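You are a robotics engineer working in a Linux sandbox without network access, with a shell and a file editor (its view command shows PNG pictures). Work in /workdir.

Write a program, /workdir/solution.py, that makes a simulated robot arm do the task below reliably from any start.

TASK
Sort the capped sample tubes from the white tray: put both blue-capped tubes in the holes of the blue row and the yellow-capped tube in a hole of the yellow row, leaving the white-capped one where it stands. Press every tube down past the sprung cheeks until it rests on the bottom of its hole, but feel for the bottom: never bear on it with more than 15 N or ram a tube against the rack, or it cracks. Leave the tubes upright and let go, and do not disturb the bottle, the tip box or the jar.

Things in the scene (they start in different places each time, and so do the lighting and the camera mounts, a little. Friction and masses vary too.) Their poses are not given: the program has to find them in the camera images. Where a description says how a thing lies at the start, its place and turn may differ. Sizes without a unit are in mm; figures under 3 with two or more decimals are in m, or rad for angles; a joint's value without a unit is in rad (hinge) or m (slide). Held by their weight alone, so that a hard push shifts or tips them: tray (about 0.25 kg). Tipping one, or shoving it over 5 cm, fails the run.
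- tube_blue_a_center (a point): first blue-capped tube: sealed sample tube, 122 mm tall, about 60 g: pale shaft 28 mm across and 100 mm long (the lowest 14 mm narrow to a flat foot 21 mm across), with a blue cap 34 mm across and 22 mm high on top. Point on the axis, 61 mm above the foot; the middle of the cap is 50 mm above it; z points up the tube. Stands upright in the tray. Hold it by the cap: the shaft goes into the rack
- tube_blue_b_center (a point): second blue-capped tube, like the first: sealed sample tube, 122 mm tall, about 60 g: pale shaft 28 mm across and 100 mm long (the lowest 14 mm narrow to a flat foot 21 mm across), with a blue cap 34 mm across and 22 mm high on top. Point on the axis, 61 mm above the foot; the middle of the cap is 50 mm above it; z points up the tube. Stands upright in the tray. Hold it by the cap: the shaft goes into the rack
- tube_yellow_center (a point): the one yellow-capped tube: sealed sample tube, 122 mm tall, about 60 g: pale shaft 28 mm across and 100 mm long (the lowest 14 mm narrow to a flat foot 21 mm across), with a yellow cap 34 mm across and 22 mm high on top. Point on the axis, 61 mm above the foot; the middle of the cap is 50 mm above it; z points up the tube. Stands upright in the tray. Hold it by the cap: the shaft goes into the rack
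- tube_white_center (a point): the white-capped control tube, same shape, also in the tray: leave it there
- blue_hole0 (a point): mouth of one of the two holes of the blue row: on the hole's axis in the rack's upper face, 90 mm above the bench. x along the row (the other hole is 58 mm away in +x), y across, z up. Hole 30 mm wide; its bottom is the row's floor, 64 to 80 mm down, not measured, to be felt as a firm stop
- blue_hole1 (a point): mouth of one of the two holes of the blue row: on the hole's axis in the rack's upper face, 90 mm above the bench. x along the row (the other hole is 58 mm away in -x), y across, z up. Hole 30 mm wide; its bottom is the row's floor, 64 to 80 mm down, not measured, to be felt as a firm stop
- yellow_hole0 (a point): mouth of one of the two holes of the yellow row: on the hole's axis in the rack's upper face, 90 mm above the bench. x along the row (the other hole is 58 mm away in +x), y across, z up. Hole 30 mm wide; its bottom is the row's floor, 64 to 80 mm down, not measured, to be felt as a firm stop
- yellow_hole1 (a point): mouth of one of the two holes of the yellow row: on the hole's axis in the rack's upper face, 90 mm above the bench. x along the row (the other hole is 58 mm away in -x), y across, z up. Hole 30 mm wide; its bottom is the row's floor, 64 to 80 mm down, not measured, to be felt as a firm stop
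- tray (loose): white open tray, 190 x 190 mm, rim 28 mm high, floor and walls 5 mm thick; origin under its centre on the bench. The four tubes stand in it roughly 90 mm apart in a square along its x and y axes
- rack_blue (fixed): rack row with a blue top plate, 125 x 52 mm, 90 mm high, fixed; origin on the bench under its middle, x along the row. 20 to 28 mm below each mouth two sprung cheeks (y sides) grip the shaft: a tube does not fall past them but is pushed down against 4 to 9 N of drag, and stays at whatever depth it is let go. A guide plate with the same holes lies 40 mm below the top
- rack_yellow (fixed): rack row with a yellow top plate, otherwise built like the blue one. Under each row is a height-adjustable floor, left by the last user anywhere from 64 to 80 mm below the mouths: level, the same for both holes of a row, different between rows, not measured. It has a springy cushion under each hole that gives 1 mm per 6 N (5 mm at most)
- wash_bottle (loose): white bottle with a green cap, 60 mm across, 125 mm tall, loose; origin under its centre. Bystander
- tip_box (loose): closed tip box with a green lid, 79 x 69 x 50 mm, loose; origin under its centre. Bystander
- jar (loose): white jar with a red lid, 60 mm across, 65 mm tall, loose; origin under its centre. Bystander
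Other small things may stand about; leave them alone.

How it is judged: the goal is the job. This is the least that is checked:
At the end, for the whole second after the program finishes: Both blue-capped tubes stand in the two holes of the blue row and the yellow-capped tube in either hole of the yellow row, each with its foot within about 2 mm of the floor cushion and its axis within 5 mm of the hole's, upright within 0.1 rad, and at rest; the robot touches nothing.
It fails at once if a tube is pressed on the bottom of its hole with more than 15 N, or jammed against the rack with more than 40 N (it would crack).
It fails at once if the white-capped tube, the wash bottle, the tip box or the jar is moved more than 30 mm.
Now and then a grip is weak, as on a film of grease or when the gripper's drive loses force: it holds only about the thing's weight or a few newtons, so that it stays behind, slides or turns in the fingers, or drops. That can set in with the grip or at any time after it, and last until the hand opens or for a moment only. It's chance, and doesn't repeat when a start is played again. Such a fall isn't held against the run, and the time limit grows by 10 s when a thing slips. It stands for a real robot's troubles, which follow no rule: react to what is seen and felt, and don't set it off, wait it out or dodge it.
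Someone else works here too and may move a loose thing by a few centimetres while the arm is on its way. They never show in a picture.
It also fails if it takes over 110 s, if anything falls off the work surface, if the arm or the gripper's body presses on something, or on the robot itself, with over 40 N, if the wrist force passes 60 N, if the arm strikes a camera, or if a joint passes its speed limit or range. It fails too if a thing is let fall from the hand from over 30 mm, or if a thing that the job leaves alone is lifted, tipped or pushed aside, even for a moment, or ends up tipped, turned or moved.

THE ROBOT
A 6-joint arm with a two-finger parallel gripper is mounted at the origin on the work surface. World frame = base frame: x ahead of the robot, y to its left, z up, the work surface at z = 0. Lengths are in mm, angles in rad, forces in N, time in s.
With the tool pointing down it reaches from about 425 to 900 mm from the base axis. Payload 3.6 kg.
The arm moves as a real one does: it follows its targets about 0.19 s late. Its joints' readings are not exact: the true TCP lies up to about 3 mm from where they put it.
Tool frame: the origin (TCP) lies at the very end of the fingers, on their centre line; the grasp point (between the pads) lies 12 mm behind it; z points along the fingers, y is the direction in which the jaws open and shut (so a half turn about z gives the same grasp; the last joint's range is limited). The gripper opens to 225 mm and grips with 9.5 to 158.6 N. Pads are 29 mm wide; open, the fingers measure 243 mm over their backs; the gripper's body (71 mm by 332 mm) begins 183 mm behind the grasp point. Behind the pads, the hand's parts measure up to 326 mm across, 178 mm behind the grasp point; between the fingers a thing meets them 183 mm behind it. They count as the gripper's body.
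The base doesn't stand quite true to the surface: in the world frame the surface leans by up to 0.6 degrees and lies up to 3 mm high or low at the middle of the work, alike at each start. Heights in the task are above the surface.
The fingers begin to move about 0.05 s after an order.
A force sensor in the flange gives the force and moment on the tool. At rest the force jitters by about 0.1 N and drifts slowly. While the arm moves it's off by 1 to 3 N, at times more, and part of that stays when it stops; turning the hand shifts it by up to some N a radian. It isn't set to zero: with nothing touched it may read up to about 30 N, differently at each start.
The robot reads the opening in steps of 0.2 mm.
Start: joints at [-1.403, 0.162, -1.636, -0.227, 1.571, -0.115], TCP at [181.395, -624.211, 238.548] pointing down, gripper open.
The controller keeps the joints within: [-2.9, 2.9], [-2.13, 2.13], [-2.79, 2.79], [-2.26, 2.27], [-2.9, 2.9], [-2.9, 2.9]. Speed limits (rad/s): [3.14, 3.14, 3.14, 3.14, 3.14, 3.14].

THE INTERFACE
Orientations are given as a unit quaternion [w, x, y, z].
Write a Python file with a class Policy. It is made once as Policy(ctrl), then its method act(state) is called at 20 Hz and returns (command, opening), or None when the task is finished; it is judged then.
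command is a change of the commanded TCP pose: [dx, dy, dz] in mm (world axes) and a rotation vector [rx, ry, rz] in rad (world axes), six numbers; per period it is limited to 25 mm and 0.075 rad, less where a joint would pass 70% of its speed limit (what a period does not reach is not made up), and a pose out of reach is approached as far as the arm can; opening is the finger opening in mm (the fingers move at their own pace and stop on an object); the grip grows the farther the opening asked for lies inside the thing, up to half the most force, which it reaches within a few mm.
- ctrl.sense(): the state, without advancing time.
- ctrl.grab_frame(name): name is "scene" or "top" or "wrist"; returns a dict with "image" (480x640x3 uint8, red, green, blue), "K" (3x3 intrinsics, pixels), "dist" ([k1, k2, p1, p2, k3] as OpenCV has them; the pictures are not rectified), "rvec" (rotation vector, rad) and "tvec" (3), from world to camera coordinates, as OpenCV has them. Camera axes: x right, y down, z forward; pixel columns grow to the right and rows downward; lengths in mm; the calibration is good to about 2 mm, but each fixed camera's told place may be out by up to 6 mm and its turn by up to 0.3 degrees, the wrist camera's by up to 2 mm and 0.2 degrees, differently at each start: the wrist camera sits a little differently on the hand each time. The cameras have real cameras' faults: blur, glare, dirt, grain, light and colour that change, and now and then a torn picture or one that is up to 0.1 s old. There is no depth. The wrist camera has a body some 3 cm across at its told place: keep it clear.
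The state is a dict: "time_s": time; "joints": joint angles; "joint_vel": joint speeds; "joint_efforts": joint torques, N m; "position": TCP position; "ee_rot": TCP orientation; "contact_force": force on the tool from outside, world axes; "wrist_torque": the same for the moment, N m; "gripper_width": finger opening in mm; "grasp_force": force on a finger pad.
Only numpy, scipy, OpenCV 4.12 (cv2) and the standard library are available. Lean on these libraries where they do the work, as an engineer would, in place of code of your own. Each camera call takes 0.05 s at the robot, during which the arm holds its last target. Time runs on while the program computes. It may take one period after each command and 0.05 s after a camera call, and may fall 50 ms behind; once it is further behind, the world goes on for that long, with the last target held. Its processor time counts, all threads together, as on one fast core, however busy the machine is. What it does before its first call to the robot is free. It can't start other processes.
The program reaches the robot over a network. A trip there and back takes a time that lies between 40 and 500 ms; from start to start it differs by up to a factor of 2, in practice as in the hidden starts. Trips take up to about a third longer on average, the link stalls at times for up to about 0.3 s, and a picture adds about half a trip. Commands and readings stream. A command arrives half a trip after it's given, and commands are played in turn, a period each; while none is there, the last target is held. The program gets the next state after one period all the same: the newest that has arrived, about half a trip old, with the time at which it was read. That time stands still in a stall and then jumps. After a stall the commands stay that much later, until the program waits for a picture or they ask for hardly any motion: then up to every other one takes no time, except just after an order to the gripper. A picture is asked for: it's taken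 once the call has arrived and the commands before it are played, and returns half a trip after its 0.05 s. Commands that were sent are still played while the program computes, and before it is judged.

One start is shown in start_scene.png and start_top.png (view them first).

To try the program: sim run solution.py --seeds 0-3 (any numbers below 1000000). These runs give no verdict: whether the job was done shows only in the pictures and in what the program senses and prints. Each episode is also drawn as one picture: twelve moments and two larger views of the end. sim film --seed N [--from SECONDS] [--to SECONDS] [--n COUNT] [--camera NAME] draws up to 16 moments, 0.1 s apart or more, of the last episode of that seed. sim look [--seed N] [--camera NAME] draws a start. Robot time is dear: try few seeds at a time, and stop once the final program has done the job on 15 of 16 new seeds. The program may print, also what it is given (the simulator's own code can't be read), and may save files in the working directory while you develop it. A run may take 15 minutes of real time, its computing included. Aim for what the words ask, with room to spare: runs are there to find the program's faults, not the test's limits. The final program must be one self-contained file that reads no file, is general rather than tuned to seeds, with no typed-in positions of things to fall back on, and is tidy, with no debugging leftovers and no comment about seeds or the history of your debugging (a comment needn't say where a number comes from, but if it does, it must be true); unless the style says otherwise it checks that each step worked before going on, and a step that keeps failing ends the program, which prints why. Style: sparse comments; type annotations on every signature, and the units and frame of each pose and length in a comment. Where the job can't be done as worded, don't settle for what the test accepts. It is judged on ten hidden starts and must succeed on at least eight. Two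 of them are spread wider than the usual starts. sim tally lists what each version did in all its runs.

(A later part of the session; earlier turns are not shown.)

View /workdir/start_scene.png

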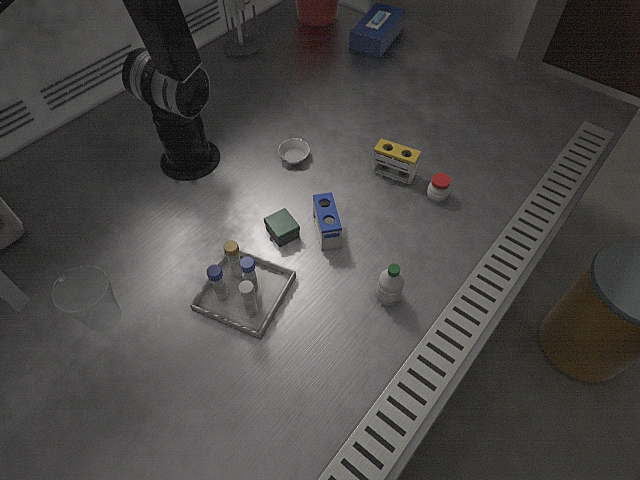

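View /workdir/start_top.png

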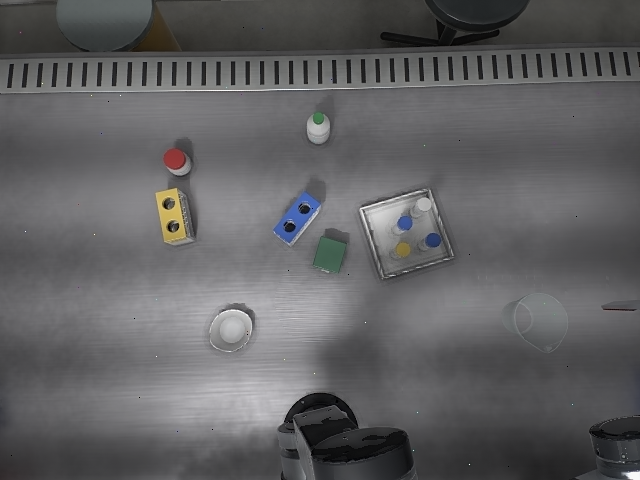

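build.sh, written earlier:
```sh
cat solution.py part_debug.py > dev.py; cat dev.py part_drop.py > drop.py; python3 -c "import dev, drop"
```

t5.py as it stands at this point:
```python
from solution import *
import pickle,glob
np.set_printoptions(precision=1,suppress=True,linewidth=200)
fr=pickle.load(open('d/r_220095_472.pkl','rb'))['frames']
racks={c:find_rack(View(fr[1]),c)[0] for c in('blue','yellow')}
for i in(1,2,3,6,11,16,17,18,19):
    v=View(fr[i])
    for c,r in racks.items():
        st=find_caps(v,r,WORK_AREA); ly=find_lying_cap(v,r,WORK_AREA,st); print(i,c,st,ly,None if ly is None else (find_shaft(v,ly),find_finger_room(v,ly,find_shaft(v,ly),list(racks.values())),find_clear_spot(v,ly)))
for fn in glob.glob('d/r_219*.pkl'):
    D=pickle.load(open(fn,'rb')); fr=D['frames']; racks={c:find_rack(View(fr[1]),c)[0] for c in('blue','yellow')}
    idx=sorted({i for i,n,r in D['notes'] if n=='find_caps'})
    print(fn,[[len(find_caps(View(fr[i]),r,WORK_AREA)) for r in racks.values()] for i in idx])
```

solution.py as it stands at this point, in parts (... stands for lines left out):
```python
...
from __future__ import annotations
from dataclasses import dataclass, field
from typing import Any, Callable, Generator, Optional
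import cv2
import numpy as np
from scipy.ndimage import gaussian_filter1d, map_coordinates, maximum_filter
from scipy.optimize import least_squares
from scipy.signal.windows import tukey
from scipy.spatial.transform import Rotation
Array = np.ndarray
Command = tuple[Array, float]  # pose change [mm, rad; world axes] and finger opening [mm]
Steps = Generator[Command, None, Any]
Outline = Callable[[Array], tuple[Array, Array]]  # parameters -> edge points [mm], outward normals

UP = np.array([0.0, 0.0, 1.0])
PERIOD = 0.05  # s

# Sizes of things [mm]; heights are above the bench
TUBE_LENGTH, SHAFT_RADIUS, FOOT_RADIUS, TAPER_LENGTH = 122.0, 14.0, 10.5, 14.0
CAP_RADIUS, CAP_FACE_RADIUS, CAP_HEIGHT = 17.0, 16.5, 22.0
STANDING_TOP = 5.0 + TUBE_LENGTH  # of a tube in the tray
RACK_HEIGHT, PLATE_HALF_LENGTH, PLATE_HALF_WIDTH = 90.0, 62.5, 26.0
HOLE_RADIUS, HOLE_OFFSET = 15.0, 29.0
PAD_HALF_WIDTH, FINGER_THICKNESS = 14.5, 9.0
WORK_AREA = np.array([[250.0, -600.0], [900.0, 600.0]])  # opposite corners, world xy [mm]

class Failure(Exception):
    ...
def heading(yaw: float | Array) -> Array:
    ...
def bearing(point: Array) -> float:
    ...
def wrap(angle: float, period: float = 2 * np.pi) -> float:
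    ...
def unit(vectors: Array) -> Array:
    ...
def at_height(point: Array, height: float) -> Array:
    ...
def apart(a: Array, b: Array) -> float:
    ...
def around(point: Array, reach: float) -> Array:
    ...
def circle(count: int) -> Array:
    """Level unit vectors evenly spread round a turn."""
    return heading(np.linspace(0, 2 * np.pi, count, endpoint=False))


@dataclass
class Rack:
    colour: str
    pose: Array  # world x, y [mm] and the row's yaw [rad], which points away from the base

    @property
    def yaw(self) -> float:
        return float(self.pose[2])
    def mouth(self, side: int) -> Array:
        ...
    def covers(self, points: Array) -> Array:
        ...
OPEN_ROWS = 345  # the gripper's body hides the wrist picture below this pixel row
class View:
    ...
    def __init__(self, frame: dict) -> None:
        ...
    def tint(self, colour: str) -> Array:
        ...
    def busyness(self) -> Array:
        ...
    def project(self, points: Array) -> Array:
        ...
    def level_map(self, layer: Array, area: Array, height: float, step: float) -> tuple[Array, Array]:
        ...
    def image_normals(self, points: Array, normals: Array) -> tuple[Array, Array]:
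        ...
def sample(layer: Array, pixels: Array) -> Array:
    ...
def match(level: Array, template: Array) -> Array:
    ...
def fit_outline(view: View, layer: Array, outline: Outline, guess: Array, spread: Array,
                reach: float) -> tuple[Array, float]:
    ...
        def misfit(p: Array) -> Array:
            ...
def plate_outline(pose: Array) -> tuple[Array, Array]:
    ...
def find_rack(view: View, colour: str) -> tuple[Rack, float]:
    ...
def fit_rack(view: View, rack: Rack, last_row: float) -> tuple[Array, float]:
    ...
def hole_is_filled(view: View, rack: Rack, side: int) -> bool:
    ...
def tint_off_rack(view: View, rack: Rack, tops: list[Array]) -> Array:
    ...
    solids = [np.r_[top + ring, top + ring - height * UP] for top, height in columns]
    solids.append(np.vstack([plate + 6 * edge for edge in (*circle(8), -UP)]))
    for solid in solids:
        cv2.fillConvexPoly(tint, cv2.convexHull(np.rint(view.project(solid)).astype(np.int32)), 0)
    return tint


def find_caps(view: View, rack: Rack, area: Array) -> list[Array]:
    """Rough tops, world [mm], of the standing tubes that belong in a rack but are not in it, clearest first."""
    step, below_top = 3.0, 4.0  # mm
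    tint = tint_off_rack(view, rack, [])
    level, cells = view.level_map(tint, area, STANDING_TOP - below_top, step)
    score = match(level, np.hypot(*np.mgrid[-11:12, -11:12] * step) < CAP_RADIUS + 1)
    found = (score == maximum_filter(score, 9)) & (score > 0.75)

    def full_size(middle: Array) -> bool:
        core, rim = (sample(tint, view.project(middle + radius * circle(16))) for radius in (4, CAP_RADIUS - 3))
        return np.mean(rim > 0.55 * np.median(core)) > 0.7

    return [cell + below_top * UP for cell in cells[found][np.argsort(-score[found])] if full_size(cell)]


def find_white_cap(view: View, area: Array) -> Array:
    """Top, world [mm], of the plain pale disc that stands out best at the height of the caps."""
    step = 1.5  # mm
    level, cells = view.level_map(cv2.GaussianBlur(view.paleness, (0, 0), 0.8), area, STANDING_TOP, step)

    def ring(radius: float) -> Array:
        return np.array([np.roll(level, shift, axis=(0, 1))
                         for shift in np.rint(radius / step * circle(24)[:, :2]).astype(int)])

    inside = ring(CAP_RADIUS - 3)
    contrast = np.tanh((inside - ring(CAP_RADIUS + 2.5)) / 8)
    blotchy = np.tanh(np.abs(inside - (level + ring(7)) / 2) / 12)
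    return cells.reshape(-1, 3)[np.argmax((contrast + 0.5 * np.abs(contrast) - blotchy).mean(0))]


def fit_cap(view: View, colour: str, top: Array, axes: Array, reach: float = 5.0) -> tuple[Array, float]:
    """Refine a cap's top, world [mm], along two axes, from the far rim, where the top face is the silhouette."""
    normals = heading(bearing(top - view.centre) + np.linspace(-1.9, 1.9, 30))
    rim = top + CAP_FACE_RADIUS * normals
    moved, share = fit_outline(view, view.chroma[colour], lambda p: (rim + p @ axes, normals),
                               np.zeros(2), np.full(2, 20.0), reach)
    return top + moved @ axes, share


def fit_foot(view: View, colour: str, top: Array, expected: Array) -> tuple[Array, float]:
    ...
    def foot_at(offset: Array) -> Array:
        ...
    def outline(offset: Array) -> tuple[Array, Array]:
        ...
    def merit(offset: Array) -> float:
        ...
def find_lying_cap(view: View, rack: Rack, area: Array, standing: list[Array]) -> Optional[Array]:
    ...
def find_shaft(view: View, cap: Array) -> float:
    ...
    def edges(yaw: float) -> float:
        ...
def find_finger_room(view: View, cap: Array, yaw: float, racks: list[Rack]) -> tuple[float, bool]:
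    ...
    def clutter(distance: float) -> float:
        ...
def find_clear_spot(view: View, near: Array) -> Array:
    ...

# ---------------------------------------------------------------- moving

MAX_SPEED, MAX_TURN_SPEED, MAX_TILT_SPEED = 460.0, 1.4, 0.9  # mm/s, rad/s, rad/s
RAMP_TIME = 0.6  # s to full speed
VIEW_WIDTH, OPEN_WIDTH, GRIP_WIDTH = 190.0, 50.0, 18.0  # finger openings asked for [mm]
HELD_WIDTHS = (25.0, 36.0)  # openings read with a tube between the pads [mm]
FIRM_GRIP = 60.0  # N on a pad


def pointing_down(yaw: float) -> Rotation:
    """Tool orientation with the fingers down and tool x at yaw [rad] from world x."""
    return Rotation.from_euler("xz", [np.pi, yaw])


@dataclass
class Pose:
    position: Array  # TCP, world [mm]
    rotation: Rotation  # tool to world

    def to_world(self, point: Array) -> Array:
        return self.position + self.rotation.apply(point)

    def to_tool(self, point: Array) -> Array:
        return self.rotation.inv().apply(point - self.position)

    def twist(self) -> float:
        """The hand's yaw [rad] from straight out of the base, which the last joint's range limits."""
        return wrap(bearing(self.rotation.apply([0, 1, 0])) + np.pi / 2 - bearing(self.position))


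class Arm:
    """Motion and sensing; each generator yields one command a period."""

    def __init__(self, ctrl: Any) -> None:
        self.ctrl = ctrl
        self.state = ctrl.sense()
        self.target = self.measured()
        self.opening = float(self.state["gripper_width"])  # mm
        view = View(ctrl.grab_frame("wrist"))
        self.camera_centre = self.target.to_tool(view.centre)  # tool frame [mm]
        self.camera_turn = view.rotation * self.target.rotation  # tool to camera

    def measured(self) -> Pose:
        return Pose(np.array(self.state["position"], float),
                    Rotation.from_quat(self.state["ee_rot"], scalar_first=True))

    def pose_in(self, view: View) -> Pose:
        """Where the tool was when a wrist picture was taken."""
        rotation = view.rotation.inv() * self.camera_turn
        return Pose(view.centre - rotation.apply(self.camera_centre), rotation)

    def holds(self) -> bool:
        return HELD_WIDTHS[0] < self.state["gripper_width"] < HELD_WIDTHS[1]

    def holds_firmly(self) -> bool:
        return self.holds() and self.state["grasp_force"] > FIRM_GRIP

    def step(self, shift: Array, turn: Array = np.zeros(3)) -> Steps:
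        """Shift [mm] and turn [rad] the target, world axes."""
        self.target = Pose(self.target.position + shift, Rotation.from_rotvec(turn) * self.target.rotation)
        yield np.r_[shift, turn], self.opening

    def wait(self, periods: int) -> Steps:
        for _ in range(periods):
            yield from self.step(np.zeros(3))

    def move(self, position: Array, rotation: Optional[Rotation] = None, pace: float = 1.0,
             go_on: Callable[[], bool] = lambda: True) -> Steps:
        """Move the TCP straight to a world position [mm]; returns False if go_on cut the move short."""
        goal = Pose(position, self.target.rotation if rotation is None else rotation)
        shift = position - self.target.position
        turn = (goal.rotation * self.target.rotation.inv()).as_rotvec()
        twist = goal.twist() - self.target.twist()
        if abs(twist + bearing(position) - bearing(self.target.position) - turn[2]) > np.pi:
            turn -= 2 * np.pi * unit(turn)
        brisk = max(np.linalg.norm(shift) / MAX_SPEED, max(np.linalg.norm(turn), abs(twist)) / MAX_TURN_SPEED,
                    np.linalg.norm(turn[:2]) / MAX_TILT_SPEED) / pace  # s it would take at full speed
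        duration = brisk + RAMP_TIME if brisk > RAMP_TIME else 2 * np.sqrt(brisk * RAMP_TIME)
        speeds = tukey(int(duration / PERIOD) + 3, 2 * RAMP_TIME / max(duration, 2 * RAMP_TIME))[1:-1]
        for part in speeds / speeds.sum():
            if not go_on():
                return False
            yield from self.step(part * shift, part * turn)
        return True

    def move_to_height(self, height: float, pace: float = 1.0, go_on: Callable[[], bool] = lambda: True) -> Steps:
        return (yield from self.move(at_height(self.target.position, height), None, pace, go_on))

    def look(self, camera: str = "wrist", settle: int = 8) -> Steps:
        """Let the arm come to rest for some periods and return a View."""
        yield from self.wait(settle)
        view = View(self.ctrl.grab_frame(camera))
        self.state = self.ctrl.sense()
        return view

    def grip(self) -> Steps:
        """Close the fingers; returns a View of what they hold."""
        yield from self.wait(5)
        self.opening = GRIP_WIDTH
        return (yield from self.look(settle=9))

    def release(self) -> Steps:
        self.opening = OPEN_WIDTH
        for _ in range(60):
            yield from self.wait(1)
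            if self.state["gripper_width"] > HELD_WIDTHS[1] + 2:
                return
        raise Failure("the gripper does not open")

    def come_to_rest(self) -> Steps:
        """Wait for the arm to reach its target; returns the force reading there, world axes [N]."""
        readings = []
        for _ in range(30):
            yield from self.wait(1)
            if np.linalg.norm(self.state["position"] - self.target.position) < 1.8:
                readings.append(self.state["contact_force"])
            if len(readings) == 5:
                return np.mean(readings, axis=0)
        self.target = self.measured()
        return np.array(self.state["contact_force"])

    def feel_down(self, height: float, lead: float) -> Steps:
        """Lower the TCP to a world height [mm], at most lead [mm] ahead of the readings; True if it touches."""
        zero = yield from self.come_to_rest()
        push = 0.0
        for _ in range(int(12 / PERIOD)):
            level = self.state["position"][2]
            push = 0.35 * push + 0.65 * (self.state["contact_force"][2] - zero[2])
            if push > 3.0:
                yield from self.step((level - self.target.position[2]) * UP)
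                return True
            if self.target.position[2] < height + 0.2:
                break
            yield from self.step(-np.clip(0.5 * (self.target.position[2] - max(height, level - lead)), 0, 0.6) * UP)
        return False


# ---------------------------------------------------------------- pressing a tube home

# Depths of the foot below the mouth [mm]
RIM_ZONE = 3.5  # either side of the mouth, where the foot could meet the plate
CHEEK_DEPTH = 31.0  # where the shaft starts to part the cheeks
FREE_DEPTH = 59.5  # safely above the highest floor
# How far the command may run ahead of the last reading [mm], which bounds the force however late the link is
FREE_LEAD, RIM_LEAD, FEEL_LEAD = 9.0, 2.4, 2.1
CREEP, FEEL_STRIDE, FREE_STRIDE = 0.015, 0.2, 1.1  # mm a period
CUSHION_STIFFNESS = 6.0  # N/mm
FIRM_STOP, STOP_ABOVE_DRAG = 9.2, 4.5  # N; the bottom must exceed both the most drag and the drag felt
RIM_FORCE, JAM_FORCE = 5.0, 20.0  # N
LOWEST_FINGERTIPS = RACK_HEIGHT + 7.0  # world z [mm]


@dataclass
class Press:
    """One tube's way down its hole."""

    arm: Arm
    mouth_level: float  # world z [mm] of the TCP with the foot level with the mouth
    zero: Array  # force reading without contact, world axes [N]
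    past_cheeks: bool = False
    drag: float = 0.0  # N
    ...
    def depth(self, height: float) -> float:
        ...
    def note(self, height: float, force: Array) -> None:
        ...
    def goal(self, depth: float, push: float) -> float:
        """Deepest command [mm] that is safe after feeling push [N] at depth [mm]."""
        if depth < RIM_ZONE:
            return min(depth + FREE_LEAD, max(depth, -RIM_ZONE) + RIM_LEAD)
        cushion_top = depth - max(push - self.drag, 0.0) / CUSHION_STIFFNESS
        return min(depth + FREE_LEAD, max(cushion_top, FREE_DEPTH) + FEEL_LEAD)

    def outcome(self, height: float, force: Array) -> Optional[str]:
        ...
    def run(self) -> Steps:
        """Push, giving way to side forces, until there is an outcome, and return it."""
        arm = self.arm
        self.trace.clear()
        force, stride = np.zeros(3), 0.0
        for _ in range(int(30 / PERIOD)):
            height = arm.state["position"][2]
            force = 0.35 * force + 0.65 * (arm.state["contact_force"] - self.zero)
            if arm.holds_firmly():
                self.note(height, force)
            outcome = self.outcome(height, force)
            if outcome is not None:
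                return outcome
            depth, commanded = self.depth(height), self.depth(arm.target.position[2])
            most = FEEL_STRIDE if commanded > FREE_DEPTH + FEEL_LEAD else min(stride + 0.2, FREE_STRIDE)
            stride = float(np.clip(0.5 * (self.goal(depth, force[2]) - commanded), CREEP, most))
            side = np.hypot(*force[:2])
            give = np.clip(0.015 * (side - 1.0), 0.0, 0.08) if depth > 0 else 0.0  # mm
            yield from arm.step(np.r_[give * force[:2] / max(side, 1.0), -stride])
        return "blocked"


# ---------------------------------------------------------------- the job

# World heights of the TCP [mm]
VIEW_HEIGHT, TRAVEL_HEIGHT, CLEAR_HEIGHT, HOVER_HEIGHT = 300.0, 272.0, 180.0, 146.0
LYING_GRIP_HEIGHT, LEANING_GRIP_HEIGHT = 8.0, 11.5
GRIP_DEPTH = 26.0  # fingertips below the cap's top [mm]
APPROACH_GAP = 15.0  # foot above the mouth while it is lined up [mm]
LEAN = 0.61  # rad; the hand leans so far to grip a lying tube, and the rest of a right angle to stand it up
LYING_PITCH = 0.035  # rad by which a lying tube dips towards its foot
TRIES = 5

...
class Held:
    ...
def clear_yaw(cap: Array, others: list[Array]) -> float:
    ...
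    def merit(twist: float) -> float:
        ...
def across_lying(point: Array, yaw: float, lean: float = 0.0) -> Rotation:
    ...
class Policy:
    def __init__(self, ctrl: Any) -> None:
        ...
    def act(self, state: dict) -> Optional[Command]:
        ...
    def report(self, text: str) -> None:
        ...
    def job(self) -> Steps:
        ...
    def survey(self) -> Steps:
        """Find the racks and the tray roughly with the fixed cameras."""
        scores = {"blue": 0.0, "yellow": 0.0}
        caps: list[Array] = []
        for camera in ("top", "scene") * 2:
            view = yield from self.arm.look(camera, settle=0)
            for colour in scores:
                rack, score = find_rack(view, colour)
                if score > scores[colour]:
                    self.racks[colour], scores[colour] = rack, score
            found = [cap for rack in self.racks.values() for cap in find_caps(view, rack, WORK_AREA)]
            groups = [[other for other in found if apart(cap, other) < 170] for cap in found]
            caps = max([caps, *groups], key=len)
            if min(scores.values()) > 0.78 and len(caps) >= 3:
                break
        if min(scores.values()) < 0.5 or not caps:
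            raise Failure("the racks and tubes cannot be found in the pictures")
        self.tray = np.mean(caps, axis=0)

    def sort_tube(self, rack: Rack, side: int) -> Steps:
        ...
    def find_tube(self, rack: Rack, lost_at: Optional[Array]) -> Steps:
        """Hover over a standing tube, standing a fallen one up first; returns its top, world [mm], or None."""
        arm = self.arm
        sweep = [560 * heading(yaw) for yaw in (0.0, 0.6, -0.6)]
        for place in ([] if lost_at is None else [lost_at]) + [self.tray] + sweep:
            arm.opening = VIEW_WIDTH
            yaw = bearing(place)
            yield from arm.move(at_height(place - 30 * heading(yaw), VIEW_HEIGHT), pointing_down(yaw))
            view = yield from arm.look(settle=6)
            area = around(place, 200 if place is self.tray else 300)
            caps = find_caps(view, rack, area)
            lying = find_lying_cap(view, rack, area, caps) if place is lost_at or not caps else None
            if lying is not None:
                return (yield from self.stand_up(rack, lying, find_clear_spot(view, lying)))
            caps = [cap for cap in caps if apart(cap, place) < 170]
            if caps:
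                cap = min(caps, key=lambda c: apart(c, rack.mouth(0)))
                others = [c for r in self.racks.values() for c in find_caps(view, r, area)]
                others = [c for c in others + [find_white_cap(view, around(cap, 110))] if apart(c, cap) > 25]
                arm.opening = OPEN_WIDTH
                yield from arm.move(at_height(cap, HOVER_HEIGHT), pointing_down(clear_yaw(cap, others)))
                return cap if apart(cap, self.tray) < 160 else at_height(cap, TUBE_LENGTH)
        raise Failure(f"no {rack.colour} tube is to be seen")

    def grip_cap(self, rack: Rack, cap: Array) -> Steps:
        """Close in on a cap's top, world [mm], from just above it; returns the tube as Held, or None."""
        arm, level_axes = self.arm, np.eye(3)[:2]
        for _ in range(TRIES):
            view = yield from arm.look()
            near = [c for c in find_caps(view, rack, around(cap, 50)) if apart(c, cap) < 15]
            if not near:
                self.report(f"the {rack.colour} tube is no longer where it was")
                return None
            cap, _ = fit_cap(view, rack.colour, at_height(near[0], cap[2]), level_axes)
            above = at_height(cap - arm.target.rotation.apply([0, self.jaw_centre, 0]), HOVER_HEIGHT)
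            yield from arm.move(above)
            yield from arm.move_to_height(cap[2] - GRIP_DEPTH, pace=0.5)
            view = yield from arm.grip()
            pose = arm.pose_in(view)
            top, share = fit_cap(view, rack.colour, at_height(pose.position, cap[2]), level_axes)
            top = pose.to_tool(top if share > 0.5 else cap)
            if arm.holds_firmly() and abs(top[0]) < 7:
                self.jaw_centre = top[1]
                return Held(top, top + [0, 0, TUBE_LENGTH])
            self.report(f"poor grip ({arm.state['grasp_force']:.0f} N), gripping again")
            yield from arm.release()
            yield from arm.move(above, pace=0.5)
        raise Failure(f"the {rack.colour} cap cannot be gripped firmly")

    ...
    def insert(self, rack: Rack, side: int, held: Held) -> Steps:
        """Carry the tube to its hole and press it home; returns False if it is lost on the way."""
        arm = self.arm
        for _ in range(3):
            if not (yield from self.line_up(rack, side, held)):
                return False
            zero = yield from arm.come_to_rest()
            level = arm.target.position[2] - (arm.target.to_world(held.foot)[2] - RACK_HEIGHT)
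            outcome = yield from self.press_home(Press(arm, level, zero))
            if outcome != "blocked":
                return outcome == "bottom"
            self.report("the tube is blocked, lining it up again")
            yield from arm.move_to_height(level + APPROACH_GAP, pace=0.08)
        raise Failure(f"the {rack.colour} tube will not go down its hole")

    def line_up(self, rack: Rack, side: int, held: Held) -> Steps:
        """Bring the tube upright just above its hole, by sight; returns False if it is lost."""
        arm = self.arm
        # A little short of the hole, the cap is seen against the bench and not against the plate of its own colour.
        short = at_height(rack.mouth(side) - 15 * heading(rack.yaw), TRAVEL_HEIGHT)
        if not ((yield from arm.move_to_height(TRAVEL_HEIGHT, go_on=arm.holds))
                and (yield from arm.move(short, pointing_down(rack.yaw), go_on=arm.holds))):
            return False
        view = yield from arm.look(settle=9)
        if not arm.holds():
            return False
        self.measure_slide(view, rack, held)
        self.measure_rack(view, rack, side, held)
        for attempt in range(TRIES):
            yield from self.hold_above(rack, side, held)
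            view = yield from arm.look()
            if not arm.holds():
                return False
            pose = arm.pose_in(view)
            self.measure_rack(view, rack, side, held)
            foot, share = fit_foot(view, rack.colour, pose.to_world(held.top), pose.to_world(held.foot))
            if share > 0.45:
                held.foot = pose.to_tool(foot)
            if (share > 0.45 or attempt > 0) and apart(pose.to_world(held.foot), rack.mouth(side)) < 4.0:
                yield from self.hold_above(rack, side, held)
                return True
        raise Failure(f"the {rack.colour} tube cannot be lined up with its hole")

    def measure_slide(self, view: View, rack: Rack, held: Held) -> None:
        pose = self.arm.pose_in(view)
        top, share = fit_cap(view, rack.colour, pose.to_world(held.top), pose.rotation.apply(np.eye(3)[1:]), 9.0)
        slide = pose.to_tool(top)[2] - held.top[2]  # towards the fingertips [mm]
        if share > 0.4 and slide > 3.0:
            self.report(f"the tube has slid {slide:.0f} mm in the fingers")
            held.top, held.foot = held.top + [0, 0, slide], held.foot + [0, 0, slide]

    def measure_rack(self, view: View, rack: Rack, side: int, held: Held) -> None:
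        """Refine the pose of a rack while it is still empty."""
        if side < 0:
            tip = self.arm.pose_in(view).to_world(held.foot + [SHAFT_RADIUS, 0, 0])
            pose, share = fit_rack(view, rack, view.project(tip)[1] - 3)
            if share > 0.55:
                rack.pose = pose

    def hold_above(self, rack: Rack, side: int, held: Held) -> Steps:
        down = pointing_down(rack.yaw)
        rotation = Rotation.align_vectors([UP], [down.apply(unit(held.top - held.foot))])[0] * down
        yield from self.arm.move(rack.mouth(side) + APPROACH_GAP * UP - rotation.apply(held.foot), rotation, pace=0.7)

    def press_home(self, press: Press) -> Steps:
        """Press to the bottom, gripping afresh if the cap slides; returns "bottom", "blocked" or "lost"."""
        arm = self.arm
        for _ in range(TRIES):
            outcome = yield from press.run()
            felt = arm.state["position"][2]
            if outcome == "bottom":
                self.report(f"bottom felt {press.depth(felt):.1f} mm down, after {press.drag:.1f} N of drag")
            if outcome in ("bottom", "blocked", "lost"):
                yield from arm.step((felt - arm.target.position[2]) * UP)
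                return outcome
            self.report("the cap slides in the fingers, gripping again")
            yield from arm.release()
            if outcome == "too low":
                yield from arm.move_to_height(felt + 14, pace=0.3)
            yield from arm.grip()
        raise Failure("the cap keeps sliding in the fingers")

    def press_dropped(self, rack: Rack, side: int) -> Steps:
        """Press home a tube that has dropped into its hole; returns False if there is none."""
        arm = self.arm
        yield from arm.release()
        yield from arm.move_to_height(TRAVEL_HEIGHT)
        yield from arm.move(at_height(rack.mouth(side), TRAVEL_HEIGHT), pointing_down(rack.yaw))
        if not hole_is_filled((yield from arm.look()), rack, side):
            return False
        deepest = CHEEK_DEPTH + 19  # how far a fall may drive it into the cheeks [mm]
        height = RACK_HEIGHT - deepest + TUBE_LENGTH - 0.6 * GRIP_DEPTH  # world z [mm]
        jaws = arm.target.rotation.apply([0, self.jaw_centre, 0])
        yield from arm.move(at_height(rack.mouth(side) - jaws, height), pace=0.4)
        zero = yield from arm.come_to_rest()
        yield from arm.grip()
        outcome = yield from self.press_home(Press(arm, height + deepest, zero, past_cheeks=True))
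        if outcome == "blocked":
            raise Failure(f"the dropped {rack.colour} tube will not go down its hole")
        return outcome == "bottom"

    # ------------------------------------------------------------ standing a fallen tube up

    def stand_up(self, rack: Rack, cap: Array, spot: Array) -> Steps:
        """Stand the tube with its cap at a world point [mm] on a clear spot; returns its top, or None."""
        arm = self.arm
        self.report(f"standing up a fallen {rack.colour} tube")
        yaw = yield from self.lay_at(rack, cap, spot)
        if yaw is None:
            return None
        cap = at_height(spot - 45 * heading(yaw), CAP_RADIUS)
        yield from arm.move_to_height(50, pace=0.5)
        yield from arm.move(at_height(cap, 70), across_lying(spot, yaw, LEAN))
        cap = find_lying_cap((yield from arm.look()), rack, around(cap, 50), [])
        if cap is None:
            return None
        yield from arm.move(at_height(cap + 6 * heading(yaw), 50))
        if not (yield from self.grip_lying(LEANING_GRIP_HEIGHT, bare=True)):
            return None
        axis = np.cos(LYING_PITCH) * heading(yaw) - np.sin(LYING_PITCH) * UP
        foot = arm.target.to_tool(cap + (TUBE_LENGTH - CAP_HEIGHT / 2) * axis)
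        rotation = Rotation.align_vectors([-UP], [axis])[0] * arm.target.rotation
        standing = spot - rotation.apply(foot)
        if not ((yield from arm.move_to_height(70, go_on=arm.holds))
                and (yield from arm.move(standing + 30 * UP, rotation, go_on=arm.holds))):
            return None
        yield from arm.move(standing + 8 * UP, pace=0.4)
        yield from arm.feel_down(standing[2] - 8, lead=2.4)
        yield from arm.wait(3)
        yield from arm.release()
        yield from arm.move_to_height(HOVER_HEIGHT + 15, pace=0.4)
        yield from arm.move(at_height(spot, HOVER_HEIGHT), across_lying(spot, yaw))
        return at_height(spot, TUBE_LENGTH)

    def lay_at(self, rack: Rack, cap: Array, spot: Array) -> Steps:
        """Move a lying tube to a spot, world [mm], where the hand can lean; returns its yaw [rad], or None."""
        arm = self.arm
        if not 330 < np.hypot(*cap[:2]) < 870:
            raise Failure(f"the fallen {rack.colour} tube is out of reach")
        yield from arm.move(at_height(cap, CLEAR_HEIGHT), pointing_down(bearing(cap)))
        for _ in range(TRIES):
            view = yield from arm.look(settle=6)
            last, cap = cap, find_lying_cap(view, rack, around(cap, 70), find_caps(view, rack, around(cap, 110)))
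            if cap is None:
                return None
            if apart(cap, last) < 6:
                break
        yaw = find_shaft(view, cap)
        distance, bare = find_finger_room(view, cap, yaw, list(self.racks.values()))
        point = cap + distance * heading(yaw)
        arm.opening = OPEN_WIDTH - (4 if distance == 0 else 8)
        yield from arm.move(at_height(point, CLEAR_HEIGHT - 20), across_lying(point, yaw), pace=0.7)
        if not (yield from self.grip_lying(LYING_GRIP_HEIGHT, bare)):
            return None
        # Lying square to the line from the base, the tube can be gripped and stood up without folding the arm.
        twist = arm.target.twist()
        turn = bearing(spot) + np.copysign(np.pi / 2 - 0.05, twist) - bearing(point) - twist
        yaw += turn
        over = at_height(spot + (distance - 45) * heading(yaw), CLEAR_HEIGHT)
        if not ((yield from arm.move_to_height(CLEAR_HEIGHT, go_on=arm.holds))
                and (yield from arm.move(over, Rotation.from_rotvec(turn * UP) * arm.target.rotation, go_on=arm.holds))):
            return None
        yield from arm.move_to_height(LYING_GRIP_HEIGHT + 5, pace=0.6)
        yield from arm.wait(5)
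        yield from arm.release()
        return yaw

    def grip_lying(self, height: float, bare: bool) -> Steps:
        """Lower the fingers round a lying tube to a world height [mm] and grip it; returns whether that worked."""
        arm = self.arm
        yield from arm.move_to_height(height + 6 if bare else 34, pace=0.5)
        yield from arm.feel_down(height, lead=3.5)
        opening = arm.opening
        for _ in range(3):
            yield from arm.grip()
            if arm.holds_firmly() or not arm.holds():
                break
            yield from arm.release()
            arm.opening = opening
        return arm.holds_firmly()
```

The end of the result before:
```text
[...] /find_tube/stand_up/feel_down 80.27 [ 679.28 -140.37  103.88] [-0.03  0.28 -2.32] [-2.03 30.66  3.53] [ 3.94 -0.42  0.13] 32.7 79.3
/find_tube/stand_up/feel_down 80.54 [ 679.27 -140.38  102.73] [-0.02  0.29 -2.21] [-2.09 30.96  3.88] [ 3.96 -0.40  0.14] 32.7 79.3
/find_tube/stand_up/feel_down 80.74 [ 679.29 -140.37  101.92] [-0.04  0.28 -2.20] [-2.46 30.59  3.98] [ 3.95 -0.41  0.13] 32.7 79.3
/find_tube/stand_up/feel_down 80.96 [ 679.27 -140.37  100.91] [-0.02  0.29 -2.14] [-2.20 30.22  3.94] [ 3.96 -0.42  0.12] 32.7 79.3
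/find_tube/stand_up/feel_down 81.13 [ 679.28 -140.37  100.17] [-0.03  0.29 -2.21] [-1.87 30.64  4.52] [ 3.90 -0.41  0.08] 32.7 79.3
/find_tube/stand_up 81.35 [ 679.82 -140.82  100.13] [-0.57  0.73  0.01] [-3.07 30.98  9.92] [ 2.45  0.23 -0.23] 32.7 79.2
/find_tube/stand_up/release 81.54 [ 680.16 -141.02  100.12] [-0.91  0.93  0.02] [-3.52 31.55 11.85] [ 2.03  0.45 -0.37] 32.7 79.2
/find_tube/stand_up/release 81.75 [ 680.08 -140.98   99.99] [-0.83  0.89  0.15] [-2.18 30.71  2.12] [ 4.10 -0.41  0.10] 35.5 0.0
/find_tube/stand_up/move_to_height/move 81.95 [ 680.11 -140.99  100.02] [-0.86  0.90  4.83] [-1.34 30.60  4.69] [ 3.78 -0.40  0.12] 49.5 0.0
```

```bash
cd /workdir; python3 - <<'E'
s=open('solution.py').read()
def rep(a,b,n=1):
    global s
    assert s.count(a)>=1,a
    s=s.replace(a,b)
a=s.index('def find_caps'); b=s.index('def find_white_cap')
s=s[:a]+'''def find_discs(view: View, rack: Rack, area: Array) -> list[Array]:
    """Rough tops, world [mm], of what look like caps of a rack's colour outside it, clearest first."""
    step, below_top = 3.0, 4.0  # mm
    level, cells = view.level_map(tint_off_rack(view, rack, []), area, STANDING_TOP - below_top, step)
    score = match(level, np.hypot(*np.mgrid[-11:12, -11:12] * step) < CAP_RADIUS + 1)
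    found = (score == maximum_filter(score, 9)) & (score > 0.75)
    return list(cells[found][np.argsort(-score[found])] + below_top * UP)


def far_rim(view: View, top: Array) -> Array:
    """Directions round a cap's top, world [mm], on the side where the top face is the silhouette."""
    return heading(bearing(top - view.centre) + np.linspace(-1.9, 1.9, 30))


def find_caps(view: View, rack: Rack, area: Array) -> list[Array]:
    """Tops, world [mm], of the discs that are as round and as large as the cap of a standing tube."""
    caps = []
    for top in find_discs(view, rack, area)[:4]:
        normals = far_rim(view, top)
        fit, share = fit_outline(view, view.chroma[rack.colour],
                                 lambda p: (at_height(p, STANDING_TOP) + p[2] * normals, normals),
                                 at_height(top, CAP_FACE_RADIUS), np.full(3, 10.0), 5.0)
        if share > 0.5 and abs(fit[2] - CAP_FACE_RADIUS) < 1.8:
            caps.append(at_height(fit, STANDING_TOP))
    return caps


'''+s[b:]
rep('''    """Refine a cap's top, world [mm], along two axes, from the far rim, where the top face is the silhouette."""
    normals = heading(bearing(top - view.centre) + np.linspace(-1.9, 1.9, 30))''','''    """Refine a cap's top, world [mm], moving it along two world axes only."""
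    normals = far_rim(view, top)''')
rep("17.0, 16.5, 22.0","17.0, 16.4, 22.0")
rep("for cap in find_caps(view, rack, WORK_AREA)]","for cap in find_discs(view, rack, WORK_AREA)]")
# rack memory
rep('''which points away from the base

''','''which points away from the base
    empty: bool = True
    floor: float = 0.0  # depth [mm] at which a tube has met the bottom, once known

''')
rep('''    past_cheeks: bool = False
''','''    free_depth: float = FREE_DEPTH  # mm
    past_cheeks: bool = False
    slid: bool = False
''')
rep("max(cushion_top, FREE_DEPTH) + FEEL_LEAD","max(cushion_top, self.free_depth) + FEEL_LEAD")
rep("commanded > FREE_DEPTH + FEEL_LEAD","commanded > self.free_depth + FEEL_LEAD")
rep("""FREE_DEPTH = 59.5  # safely above the highest floor
""","""FREE_DEPTH = 59.5  # safely above the highest floor
FLOOR_MARGIN = 7.5  # how far above a floor felt in the other hole the feeling starts
""")
rep('''            outcome = yield from self.press_home(Press(arm, level, zero))
''','''            outcome = yield from self.press_home(rack, Press(arm, level, zero, max(FREE_DEPTH, rack.floor - FLOOR_MARGIN)))
''')
rep("self.press_home(Press(arm, height + deepest, zero, past_cheeks=True))","self.press_home(rack, Press(arm, height + deepest, zero, past_cheeks=True, slid=True))")
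rep("def press_home(self, press: Press)","def press_home(self, rack: Rack, press: Press)")
rep('''N of drag")
''','''N of drag")
                rack.empty = False
                if not press.slid:
                    rack.floor = press.depth(felt)
''')
rep('''gripping again")
            yield from arm.release()
            if outcome == "too low":''','''gripping again")
            press.slid = True
            yield from arm.release()
            if outcome == "too low":''')
a=s.index('    def measure_rack'); b=s.index('    def hold_above')
s=s[:a]+'''    def measure_rack(self, view: View, rack: Rack, held: Optional[Held]) -> None:
        """Refine the pose of a rack while it is still empty."""
        if rack.empty:
            last_row = OPEN_ROWS
            if held is not None:
                last_row = view.project(self.arm.pose_in(view).to_world(held.foot + [SHAFT_RADIUS, 0, 0]))[1] - 3
            pose, share = fit_rack(view, rack, last_row)
            if share > 0.55:
                rack.pose = pose

'''+s[b:]
rep("self.measure_rack(view, rack, side, held)","self.measure_rack(view, rack, held)")
rep('''            area = around(place, 200 if''','''            if place is not self.tray:
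                self.measure_rack(view, rack, None)
            area = around(place, 200 if''')
rep("self.stand_up(rack, lying, find_clear_spot(view, lying))","self.stand_up(rack, lying, find_shaft(view, lying), find_clear_spot(view, lying))")
rep('''    def stand_up(self, rack: Rack, cap: Array, spot: Array) -> Steps:
        """Stand the tube with its cap at a world point [mm] on a clear spot; returns its top, or None."""''','''    def stand_up(self, rack: Rack, cap: Array, yaw: float, spot: Array) -> Steps:
        """Stand a lying tube (cap, world [mm]; yaw to its foot [rad]) on a clear spot; returns its top, or None."""''')
rep("self.lay_at(rack, cap, spot)","self.lay_at(rack, cap, yaw, spot)")
rep("def lay_at(self, rack: Rack, cap: Array, spot: Array)","def lay_at(self, rack: Rack, cap: Array, yaw: float, spot: Array)")
a=s.index('        yield from arm.move(at_height(cap, CLEAR_HEIGHT), pointing_down'); b=s.index('        distance, bare =')
s=s[:a]+'''        # Seen from along its axis, a tube that leans on something is not displaced across the jaws.
        for _ in range(TRIES):
            middle = cap + 45 * heading(yaw)
            yield from arm.move(at_height(middle, CLEAR_HEIGHT), across_lying(middle, yaw))
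            view = yield from arm.look()
            last, cap = cap, find_lying_cap(view, rack, around(cap, 70), find_caps(view, rack, around(cap, 110)))
            if cap is None:
                return None
            yaw = find_shaft(view, cap)
            if abs((cap - last) @ heading(yaw + np.pi / 2)) < 6 and abs(arm.target.rotation.apply([0, 1, 0]) @ heading(yaw)) < 0.2:
                break
'''+s[b:]
rep("""        yield from arm.move(at_height(point, CLEAR_HEIGHT - 20), across_lying(point, yaw), pace=0.7)
""","""        squared = Rotation.from_rotvec(wrap(yaw - bearing(arm.target.rotation.apply([1, 0, 0])), np.pi) * UP)
        yield from arm.move(at_height(point, CLEAR_HEIGHT - 20), squared * arm.target.rotation)
        while arm.state["gripper_width"] > arm.opening + 45:
            yield from arm.wait(1)
""")
rep("LYING_GRIP_HEIGHT, LEANING_GRIP_HEIGHT = 8.0, 11.5","LYING_GRIP_HEIGHT, LEANING_GRIP_HEIGHT = 6.0, 10.0")
rep("LYING_GRIP_HEIGHT + 5, pace","LYING_GRIP_HEIGHT + 6, pace")
rep("""        yield from arm.move_to_height(height + 6 if bare else 34, pace=0.5)
        yield from arm.feel_down(height, lead=3.5)
""","""        yield from arm.move_to_height(height + 7 if bare else 33, pace=0.5)
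        if (yield from arm.feel_down(height)):
            yield from arm.step(1.5 * UP)
""")
rep("""        yield from arm.move(standing + 8 * UP, pace=0.4)
        yield from arm.feel_down(standing[2] - 8, lead=2.4)""","""        yield from arm.move(standing + 7 * UP, pace=0.4)
        yield from arm.feel_down(standing[2] - 12)""")
rep('''    def feel_down(self, height: float, lead: float) -> Steps:
        """Lower the TCP to a world height [mm], at most lead [mm] ahead of the readings; True if it touches."""''','''    def feel_down(self, height: float) -> Steps:
        """Lower the TCP gently to a world height [mm]; returns True if it touches something first."""''')
rep("""            yield from self.step(-np.clip(0.5 * (self.target.position[2] - max(height, level - lead)), 0, 0.6) * UP)
""","""            room = self.target.position[2] - max(height, level - TOUCH_LEAD)
            yield from self.step(-np.clip(0.5 * room, 0, 0.6) * UP)
""")
rep("push > 3.0:","push > TOUCH_FORCE:")
rep("""FIRM_GRIP = 60.0  # N on a pad
""","""FIRM_GRIP = 60.0  # N on a pad
TOUCH_FORCE, TOUCH_LEAD = 3.0, 3.5  # N; mm the command may run ahead of the last reading
""")
open('solution.py','w').write(s)
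E
sh build.sh; sed -i 's/find_caps(View(fr\[i\]),r,WORK_AREA))/(find_caps if i>1 else find_discs)(View(fr[i]),r,WORK_AREA))/; s/r_219/r_2/' t5.py; python3 t5.py | tail -12;  sim run dev.py --seeds 16-21
```

```text
19 yellow [] [338.2 116.4  17. ] (-0.9773843811168246, (0.0, np.False_), array([ 525., -395.,    0.]))
d/r_219831_314.pkl [[2, 1], [2, 1], [2, 1], [1, 1], [1, 1], [0, 1], [0, 1], [0, 1]]
d/r_220893_725.pkl [[2, 1], [2, 1], [2, 1], [2, 1], [1, 1], [1, 1], [1, 0], [1, 1], [1, 0], [0, 1], [0, 1]]
d/r_219668_250.pkl [[2, 1], [2, 1], [2, 0], [1, 1], [1, 1], [0, 1], [0, 1]]
d/r_219903_877.pkl [[2, 1], [2, 1], [2, 0], [1, 1], [1, 1], [0, 1], [0, 1]]
d/r_220095_472.pkl [[2, 1], [2, 1], [2, 1], [1, 1], [1, 1], [1, 0], [1, 0]]
d/r_220893_249.pkl [[2, 1], [2, 1], [2, 0], [1, 1], [1, 0], [1, 1], [1, 1], [0, 1], [0, 0], [0, 0], [0, 1], [0, 0], [0, 1], [0, 0], [0, 0], [0, 1], [0, 0], [0, 0], [0, 1], [0, 0]]
d/r_219831_581.pkl [[2, 1], [2, 1], [1, 1], [1, 1], [1, 1], [0, 1], [0, 1]]
d/r_219830_578.pkl [[2, 1], [2, 1], [2, 0], [1, 1], [1, 1], [0, 1], [0, 1]]
d/r_220893_293.pkl [[2, 1], [2, 1], [2, 1], [1, 1], [1, 0], [0, 1], [0, 1], [0, 0], [0, 0], [0, 1]]
d/r_219831_26.pkl [[2, 1], [2, 1], [2, 1], [1, 1], [1, 0], [1, 0], [0, 1], [0, 1]]
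d/r_219668_1330.pkl [[2, 1], [2, 1], [1, 0], [1, 1], [1, 1], [0, 1], [0, 1]]
seed 16: ran (74.68 s, 0.38 s of it while the program computed)
  peaks (forces smoothed over 0.04 s; joint_speed as a share of its limit): {'wrist_N': 10.29, 'joint_speed': 0.39}
  printed:
     24.3 s  bottom felt 71.9 mm down, after 2.2 N of drag
     25.7 s  blue tube seated
     48.4 s  bottom felt 72.3 mm down, after 2.7 N of drag
     49.7 s  blue tube seated
     71.8 s  bottom felt 69.8 mm down, after 2.6 N of drag
     73.2 s  yellow tube seated
     73.2 s  all three tubes are seated
    /workdir/d/r_221152_648.pkl
seed 17: ran (79.58 s, 0.37 s of it while the program computed)
  peaks (forces smoothed over 0.04 s; joint_speed as a share of its limit): {'wrist_N': 10.6, 'joint_speed': 0.42}
  printed:
     26.3 s  bottom felt 74.7 mm down, after 2.3 N of drag
     27.7 s  blue tube seated
     49.8 s  bottom felt 73.0 mm down, after 2.4 N of drag
     51.1 s  blue tube seated
     76.6 s  bottom felt 76.9 mm down, after 2.4 N of drag
     78.0 s  yellow tube seated
     78.0 s  all three tubes are seated
    /workdir/d/r_221152_1464.pkl
seed 18: ran (80.35 s, 0.31 s of it while the program computed)
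  peaks (forces smoothed over 0.04 s; joint_speed as a share of its limit): {'wrist_N': 10.18, 'joint_speed': 0.3}
  printed:
     25.7 s  bottom felt 77.1 mm down, after 2.2 N of drag
     27.1 s  blue tube seated
     32.9 s  poor grip (6 N), gripping again
     52.7 s  bottom felt 77.4 mm down, after 2.8 N of drag
     54.1 s  blue tube seated
     77.5 s  bottom felt 69.5 mm down, after 1.5 N of drag
     78.8 s  yellow tube seated
     78.8 s  all three tubes are seated
    /workdir/d/r_221152_625.pkl
seed 19: ran (77.18 s, 0.33 s of it while the program computed)
  peaks (forces smoothed over 0.04 s; joint_speed as a share of its limit): {'wrist_N': 12.68, 'joint_speed': 0.31}
  printed:
      9.7 s  the tube has slid 5 mm in the fingers
     26.0 s  bottom felt 79.9 mm down, after 2.6 N of drag
     27.4 s  blue tube seated
     48.1 s  bottom felt 80.4 mm down, after 2.7 N of drag
     49.4 s  blue tube seated
     74.3 s  bottom felt 77.4 mm down, after 2.4 N of drag
     75.7 s  yellow tube seated
     75.7 s  all three tubes are seated
    /workdir/d/r_221152_480.pkl
seed 20: ran (68.95 s, 0.43 s of it while the program computed)
  peaks (forces smoothed over 0.04 s; joint_speed as a share of its limit): {'wrist_N': 15.76, 'joint_speed': 0.34}
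  printed:
     22.8 s  bottom felt 78.7 mm down, after 2.3 N of drag
     24.1 s  blue tube seated
     43.5 s  bottom felt 78.8 mm down, after 1.9 N of drag
     44.8 s  blue tube seated
     66.2 s  bottom felt 72.3 mm down, after 2.2 N of drag
     67.5 s  yellow tube seated
     67.5 s  all three tubes are seated
    /workdir/d/r_221229_1249.pkl
seed 21: ran (73.35 s, 0.43 s of it while the program computed)
  peaks (forces smoothed over 0.04 s; joint_speed as a share of its limit): {'wrist_N': 10.2, 'joint_speed': 0.42}
  printed:
     21.8 s  bottom felt 71.4 mm down, after 2.2 N of drag
     23.2 s  blue tube seated
     43.5 s  bottom felt 71.7 mm down, after 1.9 N of drag
     44.9 s  blue tube seated
     70.5 s  bottom felt 82.3 mm down, after 2.5 N of drag
     71.9 s  yellow tube seated
     71.9 s  all three tubes are seated
    /workdir/d/r_221235_731.pkl
seed 16 drawn, picture: /workdir/pics/film_22_16.png
seed 17 drawn, picture: /workdir/pics/film_22_17.png
seed 18 drawn, picture: /workdir/pics/film_22_18.png
seed 19 drawn, picture: /workdir/pics/film_22_19.png
seed 20 drawn, picture: /workdir/pics/film_22_20.png
seed 21 drawn, picture: /workdir/pics/film_22_21.png
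6 run
```

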